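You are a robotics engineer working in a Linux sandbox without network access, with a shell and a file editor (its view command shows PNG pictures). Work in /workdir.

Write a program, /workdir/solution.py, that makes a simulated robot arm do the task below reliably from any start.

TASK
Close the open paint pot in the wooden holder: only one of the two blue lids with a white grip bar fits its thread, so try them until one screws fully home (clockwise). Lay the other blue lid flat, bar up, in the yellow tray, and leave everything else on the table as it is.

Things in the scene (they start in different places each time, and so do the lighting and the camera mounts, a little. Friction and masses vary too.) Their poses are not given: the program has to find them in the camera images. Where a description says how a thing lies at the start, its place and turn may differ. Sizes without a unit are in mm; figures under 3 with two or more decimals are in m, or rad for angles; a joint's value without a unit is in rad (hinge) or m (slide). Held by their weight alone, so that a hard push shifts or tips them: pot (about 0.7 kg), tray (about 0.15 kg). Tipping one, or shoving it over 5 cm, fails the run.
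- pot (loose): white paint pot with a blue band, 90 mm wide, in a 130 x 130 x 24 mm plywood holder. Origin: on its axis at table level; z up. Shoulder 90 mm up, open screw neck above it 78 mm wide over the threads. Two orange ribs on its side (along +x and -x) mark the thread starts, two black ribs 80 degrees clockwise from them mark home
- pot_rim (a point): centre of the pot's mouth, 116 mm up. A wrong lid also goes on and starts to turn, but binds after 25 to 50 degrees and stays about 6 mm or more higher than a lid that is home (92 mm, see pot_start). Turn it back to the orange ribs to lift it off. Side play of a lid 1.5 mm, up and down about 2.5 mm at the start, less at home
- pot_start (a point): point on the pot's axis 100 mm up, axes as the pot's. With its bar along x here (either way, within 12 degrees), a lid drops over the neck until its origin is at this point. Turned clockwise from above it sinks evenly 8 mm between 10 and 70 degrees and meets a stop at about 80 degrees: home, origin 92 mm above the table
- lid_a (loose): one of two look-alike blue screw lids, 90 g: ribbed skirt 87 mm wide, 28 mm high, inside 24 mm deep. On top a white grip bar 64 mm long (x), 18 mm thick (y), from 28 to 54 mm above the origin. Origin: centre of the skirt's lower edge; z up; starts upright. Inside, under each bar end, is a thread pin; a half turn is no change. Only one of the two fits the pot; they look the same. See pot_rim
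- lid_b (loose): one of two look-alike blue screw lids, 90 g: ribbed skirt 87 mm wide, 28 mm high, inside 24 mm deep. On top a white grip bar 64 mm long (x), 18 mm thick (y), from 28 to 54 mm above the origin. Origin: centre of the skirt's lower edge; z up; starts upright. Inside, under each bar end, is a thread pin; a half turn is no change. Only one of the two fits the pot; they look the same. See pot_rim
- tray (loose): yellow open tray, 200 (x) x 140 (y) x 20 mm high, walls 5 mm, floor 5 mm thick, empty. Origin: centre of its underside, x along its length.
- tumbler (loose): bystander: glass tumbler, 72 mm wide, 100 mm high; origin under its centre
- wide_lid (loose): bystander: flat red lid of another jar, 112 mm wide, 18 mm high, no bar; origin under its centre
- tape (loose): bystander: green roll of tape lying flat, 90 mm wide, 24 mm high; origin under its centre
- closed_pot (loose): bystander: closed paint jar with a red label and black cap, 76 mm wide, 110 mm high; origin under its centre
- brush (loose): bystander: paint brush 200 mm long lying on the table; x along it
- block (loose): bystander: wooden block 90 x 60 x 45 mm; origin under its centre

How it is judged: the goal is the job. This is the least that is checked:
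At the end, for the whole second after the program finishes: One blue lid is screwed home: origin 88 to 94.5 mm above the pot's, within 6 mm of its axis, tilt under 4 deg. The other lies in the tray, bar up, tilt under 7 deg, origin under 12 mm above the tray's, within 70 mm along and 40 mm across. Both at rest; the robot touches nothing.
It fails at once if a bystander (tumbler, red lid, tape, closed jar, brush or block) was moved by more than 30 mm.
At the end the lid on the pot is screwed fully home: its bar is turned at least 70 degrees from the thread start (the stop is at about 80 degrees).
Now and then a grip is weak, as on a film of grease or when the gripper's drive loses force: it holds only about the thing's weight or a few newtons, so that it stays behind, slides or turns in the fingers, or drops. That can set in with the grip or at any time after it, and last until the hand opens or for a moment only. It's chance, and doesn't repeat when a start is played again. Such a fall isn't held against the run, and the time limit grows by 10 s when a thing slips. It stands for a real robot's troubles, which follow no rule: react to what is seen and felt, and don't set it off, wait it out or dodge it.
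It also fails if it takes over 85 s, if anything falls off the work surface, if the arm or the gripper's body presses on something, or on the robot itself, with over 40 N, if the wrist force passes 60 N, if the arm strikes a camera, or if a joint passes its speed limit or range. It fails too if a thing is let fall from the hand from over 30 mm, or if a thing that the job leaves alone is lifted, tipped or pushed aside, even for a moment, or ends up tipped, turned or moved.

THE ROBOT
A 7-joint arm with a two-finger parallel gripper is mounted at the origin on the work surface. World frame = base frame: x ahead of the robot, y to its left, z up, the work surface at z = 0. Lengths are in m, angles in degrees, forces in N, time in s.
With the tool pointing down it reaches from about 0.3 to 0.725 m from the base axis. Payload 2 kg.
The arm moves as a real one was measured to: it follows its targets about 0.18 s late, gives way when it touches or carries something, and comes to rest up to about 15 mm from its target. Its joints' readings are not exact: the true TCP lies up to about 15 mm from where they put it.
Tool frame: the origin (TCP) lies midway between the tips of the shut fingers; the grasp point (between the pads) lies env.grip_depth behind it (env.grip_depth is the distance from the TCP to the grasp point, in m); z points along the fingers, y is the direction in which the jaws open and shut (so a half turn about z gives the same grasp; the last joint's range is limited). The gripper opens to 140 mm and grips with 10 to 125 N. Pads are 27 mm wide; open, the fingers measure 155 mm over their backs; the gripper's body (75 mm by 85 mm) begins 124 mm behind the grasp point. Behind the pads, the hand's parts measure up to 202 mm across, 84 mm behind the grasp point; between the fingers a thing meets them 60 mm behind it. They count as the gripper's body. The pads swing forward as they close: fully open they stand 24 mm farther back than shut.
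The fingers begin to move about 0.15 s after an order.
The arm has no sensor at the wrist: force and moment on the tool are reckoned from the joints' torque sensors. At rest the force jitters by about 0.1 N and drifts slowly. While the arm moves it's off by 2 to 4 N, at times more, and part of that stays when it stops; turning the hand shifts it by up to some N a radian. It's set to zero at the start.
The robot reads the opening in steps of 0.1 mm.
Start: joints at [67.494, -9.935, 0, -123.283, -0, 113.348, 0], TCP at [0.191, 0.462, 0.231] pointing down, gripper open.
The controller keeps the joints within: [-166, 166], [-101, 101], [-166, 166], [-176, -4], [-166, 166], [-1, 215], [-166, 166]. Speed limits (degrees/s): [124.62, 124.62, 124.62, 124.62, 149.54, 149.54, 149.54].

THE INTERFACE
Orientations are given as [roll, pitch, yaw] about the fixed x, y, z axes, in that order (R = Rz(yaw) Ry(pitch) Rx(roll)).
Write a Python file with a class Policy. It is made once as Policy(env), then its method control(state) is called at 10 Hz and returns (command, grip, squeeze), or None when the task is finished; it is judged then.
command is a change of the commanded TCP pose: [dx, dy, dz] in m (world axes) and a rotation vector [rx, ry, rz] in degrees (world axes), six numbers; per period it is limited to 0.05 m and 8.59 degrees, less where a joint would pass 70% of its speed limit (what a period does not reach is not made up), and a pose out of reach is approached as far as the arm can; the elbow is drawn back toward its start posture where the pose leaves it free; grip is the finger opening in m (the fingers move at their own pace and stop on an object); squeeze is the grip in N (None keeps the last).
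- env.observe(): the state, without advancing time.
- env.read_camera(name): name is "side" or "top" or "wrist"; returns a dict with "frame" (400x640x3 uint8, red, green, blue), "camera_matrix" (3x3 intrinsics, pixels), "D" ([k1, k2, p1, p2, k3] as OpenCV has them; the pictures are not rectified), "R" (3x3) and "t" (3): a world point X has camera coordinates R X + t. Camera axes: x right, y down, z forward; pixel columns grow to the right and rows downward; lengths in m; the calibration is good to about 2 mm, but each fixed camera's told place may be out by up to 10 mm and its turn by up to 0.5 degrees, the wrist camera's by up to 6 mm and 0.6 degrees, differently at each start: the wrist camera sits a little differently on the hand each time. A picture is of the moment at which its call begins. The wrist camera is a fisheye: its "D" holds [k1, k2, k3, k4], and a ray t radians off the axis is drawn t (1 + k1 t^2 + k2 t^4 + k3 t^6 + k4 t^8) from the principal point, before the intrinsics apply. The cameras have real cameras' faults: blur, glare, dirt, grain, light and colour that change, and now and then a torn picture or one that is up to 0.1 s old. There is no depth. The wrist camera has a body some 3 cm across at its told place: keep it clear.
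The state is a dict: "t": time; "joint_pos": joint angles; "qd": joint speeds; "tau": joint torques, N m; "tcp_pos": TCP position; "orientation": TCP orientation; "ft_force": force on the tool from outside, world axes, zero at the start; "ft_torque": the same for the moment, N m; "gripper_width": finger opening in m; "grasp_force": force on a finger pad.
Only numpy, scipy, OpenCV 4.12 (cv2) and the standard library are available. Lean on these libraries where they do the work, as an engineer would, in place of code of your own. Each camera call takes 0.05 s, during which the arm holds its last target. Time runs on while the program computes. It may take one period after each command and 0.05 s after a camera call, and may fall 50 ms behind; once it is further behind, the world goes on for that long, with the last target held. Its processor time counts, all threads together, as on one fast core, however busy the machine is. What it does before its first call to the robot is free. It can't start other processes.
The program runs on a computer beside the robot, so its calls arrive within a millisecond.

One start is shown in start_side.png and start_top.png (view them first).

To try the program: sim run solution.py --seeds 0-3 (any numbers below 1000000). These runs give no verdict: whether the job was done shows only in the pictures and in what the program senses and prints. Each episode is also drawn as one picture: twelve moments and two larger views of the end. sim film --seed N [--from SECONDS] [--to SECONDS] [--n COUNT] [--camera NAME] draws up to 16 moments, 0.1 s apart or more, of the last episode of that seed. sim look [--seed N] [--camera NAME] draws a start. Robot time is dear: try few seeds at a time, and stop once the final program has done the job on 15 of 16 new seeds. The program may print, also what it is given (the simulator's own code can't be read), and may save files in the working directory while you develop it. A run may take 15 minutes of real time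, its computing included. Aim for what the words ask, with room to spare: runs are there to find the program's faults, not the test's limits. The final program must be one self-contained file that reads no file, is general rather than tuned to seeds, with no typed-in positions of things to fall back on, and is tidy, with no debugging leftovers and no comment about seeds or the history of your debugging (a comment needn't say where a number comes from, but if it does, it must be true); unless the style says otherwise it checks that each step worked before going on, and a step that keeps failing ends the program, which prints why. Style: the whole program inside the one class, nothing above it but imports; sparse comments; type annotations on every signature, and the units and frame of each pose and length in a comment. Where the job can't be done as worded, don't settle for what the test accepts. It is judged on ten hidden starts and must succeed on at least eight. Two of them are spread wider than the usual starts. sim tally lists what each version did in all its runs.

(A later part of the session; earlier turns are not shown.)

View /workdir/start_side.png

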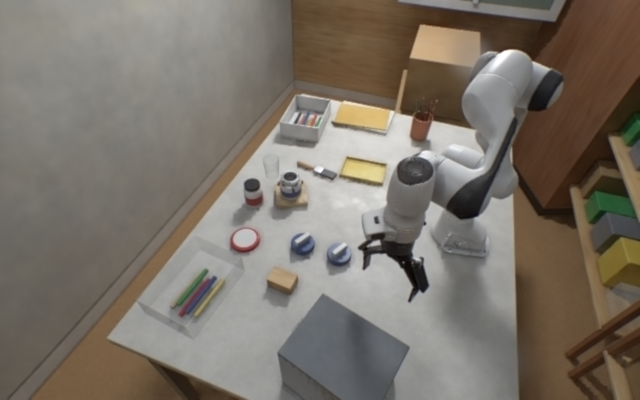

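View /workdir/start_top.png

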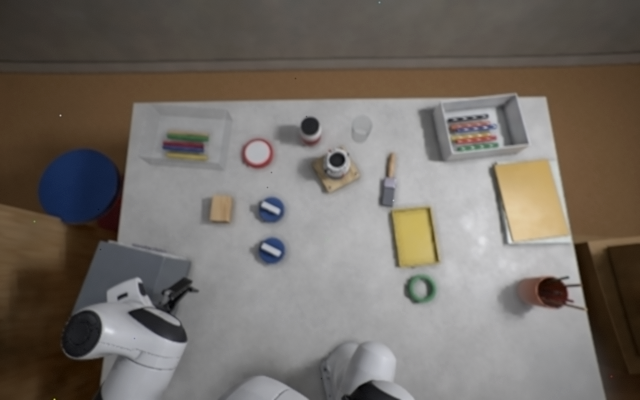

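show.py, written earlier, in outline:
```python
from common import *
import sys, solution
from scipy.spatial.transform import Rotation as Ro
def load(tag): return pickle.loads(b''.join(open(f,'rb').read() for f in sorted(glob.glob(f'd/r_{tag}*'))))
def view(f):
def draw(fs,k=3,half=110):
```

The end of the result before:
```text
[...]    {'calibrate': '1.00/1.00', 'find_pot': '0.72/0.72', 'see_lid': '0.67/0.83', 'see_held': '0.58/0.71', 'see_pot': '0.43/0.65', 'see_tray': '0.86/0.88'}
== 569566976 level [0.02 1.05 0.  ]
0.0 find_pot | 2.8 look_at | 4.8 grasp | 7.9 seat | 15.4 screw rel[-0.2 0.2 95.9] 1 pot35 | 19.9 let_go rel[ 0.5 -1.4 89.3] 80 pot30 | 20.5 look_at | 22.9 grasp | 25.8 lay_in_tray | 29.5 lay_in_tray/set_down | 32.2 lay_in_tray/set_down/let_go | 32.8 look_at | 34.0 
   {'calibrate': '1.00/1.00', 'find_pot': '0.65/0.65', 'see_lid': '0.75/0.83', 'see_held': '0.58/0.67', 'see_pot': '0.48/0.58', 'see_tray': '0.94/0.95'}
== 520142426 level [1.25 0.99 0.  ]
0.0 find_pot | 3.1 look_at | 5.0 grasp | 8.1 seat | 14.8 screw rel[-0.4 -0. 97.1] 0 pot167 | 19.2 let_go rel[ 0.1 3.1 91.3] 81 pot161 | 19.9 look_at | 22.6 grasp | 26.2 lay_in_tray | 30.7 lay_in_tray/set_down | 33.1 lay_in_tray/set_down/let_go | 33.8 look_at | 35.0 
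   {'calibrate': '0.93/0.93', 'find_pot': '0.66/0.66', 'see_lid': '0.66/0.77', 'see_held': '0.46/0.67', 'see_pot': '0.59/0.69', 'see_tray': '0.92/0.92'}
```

```bash
cd /workdir; python3 show.py 520692903 t 11 22.5 | cut -c1-150;  python3 show.py 532726752 t 16 21 | cut -c1-150; cat > v12.py <<'E'
from show import *
for tag in sys.argv[1:]:
    log,fits=load(tag); o=[]
    for f in [f for f in fits if f['who']=='see_pot'][2::12]:
        h=f['view'][3]; y=p.pose(yaw=p.yaw(h))[:3,:3]
        o.append('%.0f:%s'%(np.degrees(p.yaw(h)),np.degrees(y.T@f['pose'][:3,2])[:2].round(1)))
    print(tag,' '.join(o))
E
python3 v12.py $(grep -o 'tag [0-9]*' out.txt | cut -c5-)
```

```text
11.11 handle/seat  z171.6 e[-0.7 -3.7 3.9] [-0.1 0.8 0.1] F[-0.7 -4.3 0.4] t7 0.97 w15.0 g70 rel[0.5  3.9 133.7] -0.4 pot 170.3
11.26 handle/seat  z171.9 e[1. -2.4 6.1] [-0.1 0.5 0.2] F[-0.1 -4.5 0.1] t7 1.16 w15.0 g70 rel[-1.2  2.3 134.2] -0.5 pot 170.3
11.41 handle/seat  z171.6 e[2.6 -1.3 7.8] [-0.  0.3 0.5] F[-0.4 -4.8 0.4] t7 1.15 w15.0 g70 rel[-2.7  0.9 133.8] -1.0 pot 170.1
11.56 handle/seat  z169.7 e[2.4 -1.1 7.8] [0. 0.2 0.3] F[0.2 -4.3 0.6] t7 1.17 w15.0 g70 rel[-2.5  0.7 132. ] -0.5 pot 170.3
11.71 handle/seat  z166.8 e[1.1 -1.2 6.6] [0.1 0.3 0.1] F[1. -4.5 1.1] t7 1.24 w15.0 g70 rel[-1.1  1. 128.8] -0.4 pot 170.2
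11.86 handle/seat  z164.0 e[0.3 -0.9 5.6] [0.1 0.3 0.2] F[1. -4.4 0.9] t7 1.23 w15.0 g70 rel[-0.2  0.8 125.7] -0.5 pot 170.1
12.01 handle/seat  z162.2 e[0.1 -0.  5.5] [0.2 0.2 0.4] F[0.5 -4.  0.9] t7 1.13 w15.0 g70 rel[0.  -0.1 124.6] -0.6 pot 169.9
12.16 handle/seat  z160.8 e[0.4 0.8 6.1] [0.2 0.1 0.4] F[0.3 -4.4 0.5] t7 1.18 w15.0 g70 rel[-0.2 -0.9 123.2] -0.7 pot 169.8
12.31 handle/seat  z159.4 e[0.3 1.1 6.5] [0.2 0.1 0.4] F[0.1 -4.6 0.9] t7 1.21 w15.0 g70 rel[-0.1 -1.2 121.8] -0.6 pot 169.7
12.46 handle/seat  z157.8 e[-0.1 1.  6.3] [0.3 0.1 -0. ] F[0.4 -4.7 1.6] t7 1.29 w15.0 g70 rel[0.3 -1.1 120. ] -0.2 pot 169.9
12.61 handle/seat  z156.3 e[-0.5 0.9 6.1] [0.3 0. -0.3] F[1.2 -5.  1.6] t7 1.37 w15.0 g70 rel[0.7 -0.9 118.4] 0.0 pot 170.0
12.76 handle/seat  z155.0 e[-0.6 1.2 6.4] [0.3 0. -0.2] F[1.2 -5.2 1.2] t7 1.35 w15.0 g70 rel[0.8 -1.2 117.1] -0.1 pot 169.9
12.91 handle/seat  z153.7 e[-0.1 1.7 6.9] [0.4 -0. -0. ] F[0.9 -4.8 0.8] t7 1.24 w15.0 g70 rel[0.4 -1.8 115.8] -0.3 pot 169.8
13.06 handle/seat  z152.1 e[0.4 2.1 7.4] [0.4 -0.  0.1] F[1. -4.7 0.3] t7 1.27 w15.0 g70 rel[0.  -2.4 114.6] -0.3 pot 169.7
13.21 handle/seat  z150.8 e[0.6 1.8 7.3] [0.4 -0. -0.2] F[0.9 -4.5 1.8] t7 1.28 w15.0 g71 rel[-0.3 -2.1 113.5] 0.1 pot 169.9
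13.36 handle/seat  z150.5 e[0.8 1.6 8.1] [0.4 -0.1 -0.4] F[0.6 -4.6 2.5] t7 1.22 w15.0 g71 rel[-0.5 -2. 112.8] 0.4 pot 170.1
13.51 handle/seat  z150.3 e[0.9 1.6 8.4] [0.5 -0.1 -0.6] F[0.5 -4.8 3.2] t7 1.20 w15.0 g71 rel[-0.6 -2. 112.9] 0.5 pot 170.2
13.66 handle/seat  z147.8 e[0.1 1.1 7.8] [0.5 -0.1 -0.4] F[1.3 -5.4 0.6] t7 1.18 w15.0 g70 rel[0.1 -1.4 109.7] 0.1 pot 170.0
13.81 handle/seat  z145.2 e[-0.3 1.2 7.1] [0.5 -0. -0.5] F[1.5 -6.  0.7] t7 1.21 w15.0 g70 rel[0.5 -1.4 106.9] 0.2 pot 170.1
13.96 handle/seat  z143.8 e[-0.1 1.3 7.6] [0.4 -0. -0.2] F[1.4 -6.1 0.5] t7 1.25 w15.0 g70 rel[0.3 -1.5 105.5] -0.2 pot 169.8
14.11 handle/seat  z142.1 e[0.2 1.3 7.9] [0.4 -0. -0.1] F[1.2 -5.7 0.5] t7 1.18 w15.0 g70 rel[0.  -1.5 103.8] -0.3 pot 169.9
14.26 handle/seat  z140.1 e[0.2 1.3 7.8] [0.3 0. -0.1] F[1.3 -5.4 0.2] t7 1.24 w15.0 g70 rel[0.1 -1.5 102.1] -0.0 pot 169.9
14.41 handle/seat  z137.9 e[0. 1.4 7.6] [0.3 0. -0.1] F[1.5 -4.7 0.6] t7 1.26 w15.0 g70 rel[0.3 -1.5 100.6] 0.0 pot 170.0
14.56 handle/seat  z135.9 e[0. 1.4 7.5] [0.3 -0.  0.1] F[1.2 -4.7 0.6] t7 1.16 w15.0 g70 rel[0.2 -1.5 98.5] -0.2 pot 169.9
14.71 handle/screw/t z134.8 e[-0. -0.1 7.8] [0.2 -0.  3.6] F[0.6 -4.6 3.3] t7 1.26 w15.0 g71 rel[0.1 -1.5 97.4] -0.3 pot 169.9
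14.81 handle/screw/t z134.8 e[-0.1 -0.  9.1] [0.2 -0.  7. ] F[0.7 -5.  3.4] t7 1.45 w15.0 g71 rel[0.1 -1.4 97.7] -0.0 pot 169.9
14.96 handle/screw/t z134.8 e[-0. -0.4 10. ] [0.2 -0.1 8.3] F[0.3 -4.4 4.3] t7 1.25 w15.0 g71 rel[-0.2 -1. 98.4] 2.4 pot 169.9
15.11 handle/screw/t z134.8 e[0.1 -0.6 10.7] [0.2 -0.1 8.7] F[0.4 -5.2 4.5] t7 1.35 w15.0 g71 rel[-0.2 -0.9 98.6] 5.6 pot 170.0
15.26 handle/screw/t z134.7 e[0.6 -0.5 11.2] [0.2 -0.1 8.8] F[0.7 -5.  5. ] t7 1.36 w15.0 g71 rel[-1. -1. 97.1] 8.3 pot 169.9
15.41 handle/screw/t z134.4 e[0.9 -0.4 11.4] [0.1 -0.2 8.8] F[1.6 -4.  4.8] t7 1.41 w15.0 g71 rel[-1.2 -1.3 96.8] 11.9 pot 170.0
15.56 handle/screw/t z134.0 e[1.1 -0.4 11.3] [0.1 -0.3 8.9] F[0.6 -4.9 5.5] t7 1.33 w15.0 g71 rel[-1.4 -1.1 96.3] 15.5 pot 169.8
15.71 handle/screw/t z133.8 e[0.9 -0.3 11.1] [0.1 -0.3 8.9] F[0.3 -4.6 6.1] t7 1.27 w15.0 g71 rel[-1.4 -0.9 96.3] 18.9 pot 169.8
15.86 handle/screw/t z133.8 e[1. -0.2 11.3] [0.1 -0.3 9. ] F[0.9 -4.9 5.5] t7 1.36 w15.0 g71 rel[-1.6 -1. 96.2] 22.3 pot 169.7
16.01 handle/screw/t z133.8 e[1. -0.3 11.6] [0.1 -0.2 9. ] F[0.3 -5.5 5.5] t7 1.41 w15.0 g71 rel[-1.5 -0.9 96.1] 25.8 pot 169.9
16.16 handle/screw/t z133.8 e[1. -0.7 11.2] [0.1 -0.2 9. ] F[-1.2 -5.5 6.7] t7 1.46 w15.0 g71 rel[-1.6 -0.8 96.2] 29.2 pot 170.0
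16.31 handle/screw/t z133.7 e[0.7 -1. 10.7] [0.1 -0.2 9. ] F[-1.8 -6.3 6.9] t7 1.72 w15.0 g71 rel[-0.6 0.2 96.3] 33.6 pot 171.0
16.46 handle/screw/t z133.4 e[0.4 -1.5 9.6] [0.1 -0.2 9.2] F[-1. -6.  7.8] t7 1.72 w15.0 g71 rel[-0.  1. 96.4] 35.9 pot 170.0
16.61 handle/screw/t z133.4 e[0.5 -1.3 9.5] [0.1 -0.2 9.3] F[-0.6 -5.9 6.3] t7 1.68 w15.0 g71 rel[-0.5 1. 96.3] 35.6 pot 166.3
16.76 handle/screw/t z133.5 e[0.6 -1.2 8.4] [0.1 -0.2 0. ] F[-0.5 -6.8 6.6] t7 1.91 w15.0 g71 rel[-0.9 1.1 95.6] 35.4 pot 162.9
16.91 handle/screw/t z133.5 e[0.7 -0.6 7.8] [0.1 -0.2 -3.1] F[-1.5 -7.5 6.6] t7 1.59 w15.0 g71 rel[-0.4 0.9 96.9] 36.5 pot 160.1
17.06 handle/unscrew z133.5 e[-0.2 -0.1 7.3] [0.1 -0.2 -6.6] F[-0. -7.5 5.8] t7 0.70 w15.0 g71 rel[-0.7 0.9 96.1] 35.6 pot 159.9
17.21 handle/unscrew z133.5 e[-0.1 0.  6.9] [0.1 -0.2 -10.2] F[0.1 -6.8 5.5] t7 0.50 w15.0 g71 rel[-1.3 0.3 96.4] 35.4 pot 159.7
17.36 handle/unscrew z133.7 e[0.4 0.8 6.9] [0.1 -0.3 -11.6] F[-0.4 -6.1 5.3] t7 0.42 w15.0 g71 rel[-1.7 -1.1 96.9] 31.7 pot 159.0
17.51 handle/unscrew z133.9 e[0.5 1.1 6.5] [0.  -0.4 -12.1] F[-1.1 -6.5 5.7] t7 0.41 w15.0 g71 rel[-1.5 -0.8 96.7] 28.5 pot 159.3
17.66 handle/unscrew z134.0 e[0.6 1.1 6.7] [-0.1 -0.4 -12.3] F[-1.4 -6.1 4.5] t7 0.30 w15.0 g71 rel[-1.7 -0.9 96.4] 24.3 pot 159.1
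17.81 handle/unscrew z134.0 e[0.5 1.2 6.8] [-0.1 -0.4 -12.3] F[-1.1 -6.3 4.4] t7 0.29 w15.0 g71 rel[-1.5 -1.1 96.7] 20.2 pot 158.9
17.96 handle/unscrew z134.0 e[0.6 1.2 7. ] [-0.1 -0.4 -12.3] F[-0. -5.8 4.3] t7 0.20 w15.0 g71 rel[-1.4 -1.2 96.2] 16.3 pot 158.9
18.11 handle/unscrew z134.2 e[0.7 1.4 7.6] [-0.1 -0.4 -12.4] F[-0.2 -5.8 3.9] t7 0.09 w15.0 g71 rel[-1.6 -1.7 96.5] 12.8 pot 159.4
18.26 handle/unscrew z134.2 e[0.8 1.8 7.2] [-0.  -0.4 -12.5] F[-0.1 -5.2 5.6] t7 0.03 w15.0 g71 rel[-1.6 -1.5 96.5] 12.2 pot 162.8
18.41 handle/unscrew z134.2 e[1. 2.2 6.5] [-0.  -0.4 -12.5] F[0.3 -4.9 6.2] t7 0.07 w15.0 g71 rel[-1.4 -1.5 96.3] 12.1 pot 166.6
18.56 handle/unscrew z134.2 e[1. 2.5 5.9] [0.  -0.4 -12.5] F[0.6 -5.2 5.9] t7 0.17 w15.0 g71 rel[-1.3 -1.6 96.6] 11.6 pot 170.2
18.71 handle/unscrew z134.3 e[1.1 2.7 5.9] [0.  -0.4 -11.6] F[0.9 -5.  5. ] t7 0.08 w15.0 g71 rel[-1.5 -1.6 96.6] 10.6 pot 173.3
18.86 handle/unscrew z134.4 e[1.1 2.8 6.4] [0.1 -0.4 -10.9] F[0.2 -5.4 4.1] t7 0.12 w15.0 g71 rel[-1.4 -1.8 96.7] 9.9 pot 176.5
19.01 handle/unscrew z134.4 e[1.1 2.8 6.5] [0.1 -0.5 -10.6] F[0.3 -4.8 4.8] t7 -0.03 w15.0 g71 rel[-1.3 -1.7 96.8] 9.6 pot 179.6
19.16 handle/unscrew z134.5 e[1.2 2.8 6.6] [0.1 -0.5 -10.4] F[1.4 -3.5 4.7] t7 -0.10 w15.0 g71 rel[-1.4 -1.6 96.7] 9.4 pot -177.2
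19.31 handle/unscrew z134.4 e[1.2 2.7 6.4] [0.1 -0.5 -10.4] F[2. -3.  5.2] t7 -0.04 w15.0 g71 rel[-1.4 -1.8 96.7] 9.4 pot -174.2
19.46 handle/unscrew z134.5 e[1.2 2.6 6.2] [0.1 -0.5 -10.3] F[1.9 -3.7 5.3] t7 -0.02 w15.0 g71 rel[-1.4 -1.8 96.9] 9.3 pot -171.2
19.61 handle/unscrew z134.5 e[1.2 2.5 6.2] [0.1 -0.5 -10.1] F[1.8 -3.9 4.9] t7 -0.01 w15.0 g71 rel[-1.3 -1.6 96.9] 9.1 pot -168.2
19.76 handle/unscrew z134.5 e[1.3 2.4 5.9] [0.1 -0.5 -9.9] F[1.7 -3.8 5.7] t7 -0.07 w15.0 g71 rel[-1.4 -1.5 96.6] 8.9 pot -165.1
19.91 handle/unscrew z134.5 e[1.2 2.1 5.4] [0.1 -0.5 -9.9] F[1.7 -2.7 5.9] t7 -0.20 w15.0 g71 rel[-1.1 -1.8 97.3] 8.9 pot -162.6
20.06 handle/unscrew z134.7 e[1.2 1.9 5.5] [0.1 -0.5 -8. ] F[0.5 -1.7 5.4] t7 -0.27 w15.0 g71 rel[-1.1 -1.6 98.3] 7.0 pot -161.8
20.21 handle/unscrew z134.8 e[1.3 2.1 5.7] [0.1 -0.5 -4.4] F[0.6 -1.5 5.4] t7 -0.19 w15.0 g71 rel[-1.2 -1.4 97.4] 3.4 pot -161.9
20.36 handle/unscrew z134.8 e[0. 0. 0.] [0. 0. 0.] F[0. -1.7 5. ] t7 -0.27 w15.0 g71 rel[-1.1 -1.6 97.7] 1.6 pot -162.0
20.51 handle/unscrew z134.9 e[0. -0. 0.] [0. -0.  0.3] F[-0.1 -1.7 4.7] t7 -0.27 w15.0 g71 rel[-1.1 -1.6 97.7] 1.3 pot -162.0
20.61 handle/unscrew z135.0 e[0.1 -0. -2.8] [-0. -0.  0.4] F[-0.5 -2.2 3.3] t7 -0.28 w15.0 g71 rel[-1.1 -1.5 97.9] 1.2 pot -162.0
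20.71 handle/unscrew z135.1 e[0.1 -0. -5.7] [-0. -0.  0.4] F[-0.3 -2.1 3. ] t7 -0.24 w15.0 g71 rel[-1.1 -1.5 97.9] 1.2 pot -162.0
20.81 handle/unscrew z135.3 e[0. -0. -8.5] [-0. -0.  0.4] F[0. -2.3 1.4] t7 -0.18 w15.0 g70 rel[-1.1 -1.5 98.1] 1.2 pot -162.0
20.91 handle/unscrew z135.5 e[-0.  -0.1 -11.3] [-0. -0.  0.4] F[0.3 -2.6 -0.1] t7 -0.21 w15.0 g70 rel[-1. -1.5 98.4] 1.2 pot -162.0
21.01 handle/unscrew z136.1 e[0.  -0.2 -13.8] [-0. -0.1 0.4] F[0.6 -2.7 -0.5] t7 -0.17 w15.0 g70 rel[-1. -1.4 98.9] 1.3 pot -162.0
21.11 handle/unscrew z137.6 e[-0.1 -0.2 -15.3] [-0. -0.1 0.4] F[1.1 -2.8 -1.1] t7 -0.00 w15.0 g70 rel[-0.9 -1.4 100.4] 1.3 pot -162.0
21.21 handle/unscrew z140.1 e[-0.5 -0.2 -15.7] [-0. -0.2 0.4] F[1.1 -2.5 -1.8] t7 -0.04 w15.0 g70 rel[-0.6 -1.5 102.9] 1.3 pot -162.0
21.31 handle/unscrew z143.1 e[-1.2 -0.2 -15.7] [-0. -0.2 0.3] F[2.1 -3.1 -1.4] t7 0.05 w15.0 g70 rel[0.  -1.6 106. ] 1.3 pot -162.0
21.41 handle/unscrew z146.1 e[-1.6 -0.4 -15.7] [-0.1 -0.3 0.3] F[2. -3.4 -1.1] t7 0.12 w15.0 g70 rel[0.4 -1.6 109. ] 1.3 pot -162.0
21.51 handle/unscrew z149.0 e[-1.7 -0.4 -15.8] [-0.1 -0.3 0.3] F[1.2 -2.8 -1. ] t7 -0.02 w15.0 g70 rel[0.6 -1.6 111.9] 1.3 pot -162.0
21.61 handle/unscrew z151.9 e[-2.1 -0.5 -15.9] [-0.1 -0.2 0.3] F[1.5 -2.2 -1.3] t7 0.05 w15.0 g70 rel[1.  -1.7 114.8] 1.3 pot -162.0
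21.71 handle/unscrew z154.8 e[-2.2 -0.6 -16. ] [-0.1 -0.  0.3] F[1.5 -2.2 -1.1] t7 0.08 w15.0 g70 rel[1.3 -1.6 117.7] 1.3 pot -162.0
21.81 handle/lay_in_ z157.8 e[0.  0. -3.8] [0. 0. 0.] F[1.2 -2.3 -1.3] t7 0.06 w15.0 g70 rel[0.8 -1.3 120.7] 1.3 pot -162.0
21.91 handle/lay_in_ z160.8 e[0.9 -0.2 -9.2] [-0. -0. -0.] F[1. -1.8 -1.5] t7 -0.01 w15.0 g70 rel[-0.1 -0.9 123.6] 1.4 pot -162.0
22.01 handle/lay_in_ z163.9 e[1.6 -0.3 -14.4] [-0. -0. -0.] F[1.5 -1.8 -2.3] t7 0.05 w15.0 g70 rel[-0.6 -0.5 126.8] 1.4 pot -162.0
22.11 handle/lay_in_ z168.2 e[1.5 -0.4 -13.9] [-0. 0. -0.] F[0.4 -0.8 -2.3] t7 -0.20 w15.0 g70 rel[-0.5 -0.4 131.1] 1.4 pot -162.0
22.21 handle/lay_in_ z174.7 e[0.8 4.3 -7.4] [-0.1 0.1 -0.1] F[0.6 -1.2 -1.5] t7 -0.15 w15.0 g70 rel[-0.2 -0.4 137.6] 1.4 pot -162.0
22.31 handle/lay_in_ z182.0 e[-0.3 17.4 -0.1] [-0.1 -0. -0.1] F[0.1 -1.2 -1.4] t7 -0.30 w15.0 g70 rel[-0.1 -0.2 144.8] 1.5 pot -162.0
22.41 handle/lay_in_ z187.1 e[-1.9 36.  4.9] [-0.1 -0.2 -0.2] F[-0.2 -0.6 -1.2] t7 -0.53 w15.0 g70 rel[0.1  1. 149.9] 1.6 pot -162.0
16.08 handle/screw/t z134.3 e[1.7 -1.2 10. ] [0. -0.4 10.3] F[-4.1 -3.  7.1] t7 0.42 w14.9 g71 rel[-2.6 1. 99.6] 31.2 pot 168.7
16.23 handle/screw/t z134.2 e[1.7 -1.5 9. ] [0. -0.4 10.3] F[-4.7 -3.2 7.3] t7 0.64 w14.9 g71 rel[-2.4 1.3 98.6] 34.7 pot 168.6
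16.38 handle/screw/t z134.2 e[1.8 -1.5 9.1] [0. -0.4 10.5] F[-2.5 -2.6 5.4] t7 0.59 w14.9 g71 rel[-2.2 1.8 98.2] 35.5 pot 166.0
16.53 handle/screw/t z134.3 e[2. -1.5 9.8] [0.1 -0.4 10.5] F[-2.5 -2.4 4.3] t7 0.60 w14.9 g71 rel[-2.2 1.8 98.4] 35.6 pot 162.7
16.68 handle/screw/t z134.3 e[2.1 -1.5 9.6] [0.1 -0.5 0. ] F[-2.5 -2.6 4.1] t7 0.62 w14.9 g71 rel[-1.8 1.8 98.3] 35.7 pot 159.4
16.83 handle/screw/t z134.2 e[2.1 -1.4 9.8] [0.1 -0.5 -3. ] F[-2.2 -3.3 4.5] t7 0.11 w14.9 g71 rel[-1.4 2.1 98.5] 36.1 pot 156.7
16.98 handle/unscrew z134.3 e[-0.3 -0.1 9.8] [0. -0.5 -6. ] F[-2.3 -3.8 4.4] t7 -0.86 w14.9 g71 rel[-1.4 1.9 97.9] 35.5 pot 157.1
17.13 handle/unscrew z134.3 e[-0.2 0.2 10.1] [0. -0.6 -9.3] F[-2.4 -3.6 3.7] t7 -1.03 w14.9 g71 rel[-1.6 1.5 98.2] 34.7 pot 157.1
17.28 handle/unscrew z134.4 e[0.1 1.2 10.4] [0.1 -0.6 -10.5] F[-1.4 -3.9 3.8] t7 -0.89 w14.9 g71 rel[-1.8 0.4 99.3] 32.0 pot 157.3
17.43 handle/unscrew z134.5 e[0.3 2.4 10.9] [0.1 -0.7 -10.8] F[-1.6 -3.7 3.5] t7 -0.91 w14.9 g71 rel[-2.3 -1.2 99.1] 27.0 pot 156.3
17.58 handle/unscrew z134.4 e[-0.  2.4 11.1] [0.  -0.7 -10.9] F[-1.2 -3.3 3.9] t7 -0.81 w14.9 g71 rel[-1.8 -1.5 99.9] 23.4 pot 156.1
17.73 handle/unscrew z134.4 e[0.2 2.2 11. ] [0.  -0.7 -11. ] F[-1.6 -3.6 4.5] t7 -0.86 w14.9 g71 rel[-1.8 -1.3 98.6] 19.5 pot 156.2
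17.88 handle/unscrew z134.5 e[0.5 2.1 9.8] [0.1 -0.7 -11.1] F[-2.4 -2.6 6.7] t7 -0.92 w14.9 g71 rel[-2.2 -1.6 97.5] 15.4 pot 156.1
18.03 handle/unscrew z134.8 e[0.6 2.4 8.4] [0.1 -0.8 -11.2] F[-2.4 -2.9 7.8] t7 -0.93 w14.9 g71 rel[-2.2 -2. 98. ] 12.1 pot 156.5
18.18 handle/unscrew z135.1 e[0.4 2.6 7.4] [0.1 -0.8 -9.6] F[-2.5 -3.1 7.1] t7 -0.93 w14.9 g71 rel[-1.8 -1.9 100.7] 8.6 pot 156.7
18.33 handle/unscrew z135.3 e[0.4 2.4 6.5] [0.1 -0.8 -9.5] F[-2. -3.2 6.3] t7 -0.90 w14.9 g71 rel[-1.9 -1.9 100.5] 8.5 pot 160.4
18.48 handle/unscrew z135.3 e[0.5 2.2 5.9] [0.2 -0.8 -9.3] F[-2.1 -3.1 5.6] t7 -0.92 w14.9 g71 rel[-1.9 -2.1 100.3] 8.3 pot 163.1
18.63 handle/unscrew z135.3 e[0.5 2.2 5.6] [0.2 -0.8 -9.2] F[-2.1 -3.3 5.2] t7 -0.86 w14.9 g71 rel[-2.  -2.1 100.3] 8.2 pot 166.5
18.78 handle/unscrew z135.4 e[0.5 2.1 5.3] [0.2 -0.8 -8.9] F[-1.9 -3.3 5.1] t7 -0.90 w14.9 g71 rel[-1.8 -1.8 100.3] 7.9 pot 169.4
18.93 handle/unscrew z135.5 e[0.6 1.9 5.5] [0.1 -0.8 -5.4] F[-2.5 -3.4 5. ] t7 -0.79 w14.9 g71 rel[-1.8 -1.4 100. ] 4.4 pot 169.1
19.08 handle/unscrew z135.6 e[0. 0. 0.] [0. 0. 0.] F[-1.9 -3.7 3.9] t7 -0.71 w14.9 g71 rel[-1.8 -2. 99.7] 1.6 pot 169.3
19.23 handle/unscrew z135.6 e[0. 0. 0.] [0. -0. 1.] F[-1.4 -3.6 3. ] t7 -0.84 w14.9 g71 rel[-1.8 -2. 99.7] 0.6 pot 169.3
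19.33 handle/unscrew z135.8 e[0.  0. -2.8] [0. -0.  1.2] F[-1.3 -3.5 1.3] t7 -0.73 w14.9 g71 rel[-1.8 -2. 99.9] 0.4 pot 169.3
19.43 handle/unscrew z135.8 e[0.  0. -5.8] [0. -0.  1.2] F[-1.2 -3.4 1.1] t7 -0.61 w14.9 g71 rel[-1.8 -2. 99.9] 0.4 pot 169.3
19.53 handle/unscrew z136.0 e[-0.1 0. -8.5] [0. -0.  1.2] F[-0.7 -3.3 -0.8] t7 -0.50 w14.9 g71 rel[-1.8 -2. 100.1] 0.4 pot 169.3
19.63 handle/unscrew z136.3 e[-0.2 -0. -11.3] [0. -0.  1.2] F[-0.5 -3.3 -2.3] t7 -0.45 w14.9 g70 rel[-1.7 -1.9 100.4] 0.4 pot 169.3
19.73 handle/unscrew z136.6 e[-0.5 -0.4 -14. ] [0. 0. 1.2] F[-0.2 -3.1 -3. ] t7 -0.40 w14.9 g70 rel[-1.4 -1.5 100.7] 0.4 pot 169.3
19.83 handle/unscrew z137.6 e[-1.1 -0.9 -16. ] [-0.  0.1 1.1] F[0. -2.9 -3.4] t7 -0.33 w14.9 g70 rel[-0.9 -0.9 101.7] 0.5 pot 169.3
19.93 handle/unscrew z139.6 e[-1.7 -1.1 -16.9] [-0.  0.1 1.1] F[-0. -3. -3.3] t7 -0.25 w14.9 g70 rel[-0.3 -0.5 103.7] 0.5 pot 169.3
20.03 handle/unscrew z142.4 e[-2.2 -1.2 -17.2] [-0.  0.  1.1] F[-0.1 -3.1 -3.1] t7 -0.17 w14.9 g70 rel[0.1 -0.3 106.5] 0.5 pot 169.3
20.13 handle/unscrew z145.6 e[-2.1 -1.3 -16.9] [0. -0.  1.1] F[-0.4 -2.7 -2.6] t7 -0.03 w14.9 g70 rel[0.  -0.3 109.7] 0.5 pot 169.3
20.23 handle/unscrew z149.0 e[-1.6 -1.3 -16.6] [0. -0.  1.1] F[0.2 -2.3 -2.7] t7 0.04 w14.9 g70 rel[-0.6 -0.5 113.1] 0.5 pot 169.3
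20.33 handle/unscrew z152.2 e[-0.8 -1.2 -16.4] [-0. -0.1 1. ] F[0. -2.4 -3.2] t7 0.17 w14.9 g70 rel[-1.3 -0.6 116.3] 0.5 pot 169.3
20.43 handle/unscrew z155.1 e[-0.1 -1.2 -16.5] [-0. -0. 1.] F[-0.4 -2.7 -2.7] t7 0.13 w14.9 g70 rel[-2.  -0.7 119.2] 0.6 pot 169.3
20.53 handle/lay_in_ z157.9 e[0.  0. -3.6] [0. 0. 0.] F[-0.2 -2.5 -2.1] t7 0.21 w14.9 g70 rel[-2.3 -0.8 122. ] 0.6 pot 169.3
20.63 handle/lay_in_ z160.7 e[0.1 -0. -8.7] [-0. 0. -0.] F[-0.2 -2.5 -2.2] t7 0.34 w14.9 g70 rel[-2.4 -0.8 124.8] 0.6 pot 169.3
20.73 handle/lay_in_ z163.9 e[0.  -0.1 -13.4] [-0. 0. -0.] F[-0.8 -3. -2. ] t7 0.28 w14.9 g70 rel[-2.3 -0.7 128. ] 0.6 pot 169.3
20.83 handle/lay_in_ z168.2 e[-0.1 -0.2 -12.7] [-0.  0.1 -0. ] F[-0.4 -2.1 -2.2] t7 0.34 w14.9 g70 rel[-2.2 -0.6 132.3] 0.6 pot 169.3
20.93 handle/lay_in_ z174.4 e[0.4 2.2 -6.5] [-0.  0.1 -0.1] F[-0.5 -2.1 -2.1] t7 0.25 w14.9 g70 rel[-2.2 -0.5 138.5] 0.6 pot 169.3
520692903 -10:[-0.   0.3] -10:[ 0.1 -0.1] -10:[0.  0.1] -50:[-0.1  0.1] -26:[0.  0.2] 15:[-0.3 -0.2] 19:[-0.3 -0.3] 18:[-0.2  0. ] -4:[-0.2 -0. ] -46:[-0.  -0.3]
532726752 -11:[-0.1 -0.1] -11:[-0.  -0.2] -18:[ 0.  -0.1] -59:[ 0.1 -0.3] -21:[-0.1  0. ] -10:[-0.  0.] -10:[-0.  0.] -26:[0.1 0.1] -68:[ 0.2 -0.3] -96:[ 0.3 -0.3]
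569566976 35:[0.2 0.1] 35:[0.3 0.1] 35:[0.3 0.1] 7:[0.1 0.1] -35:[-0.   0.1]
520142426 -14:[-0.2  0.1] -13:[-0.2  0.2] -14:[-0.2  0.2] -53:[-0.1 -0.1] -92:[ 0.4 -0.3]
```

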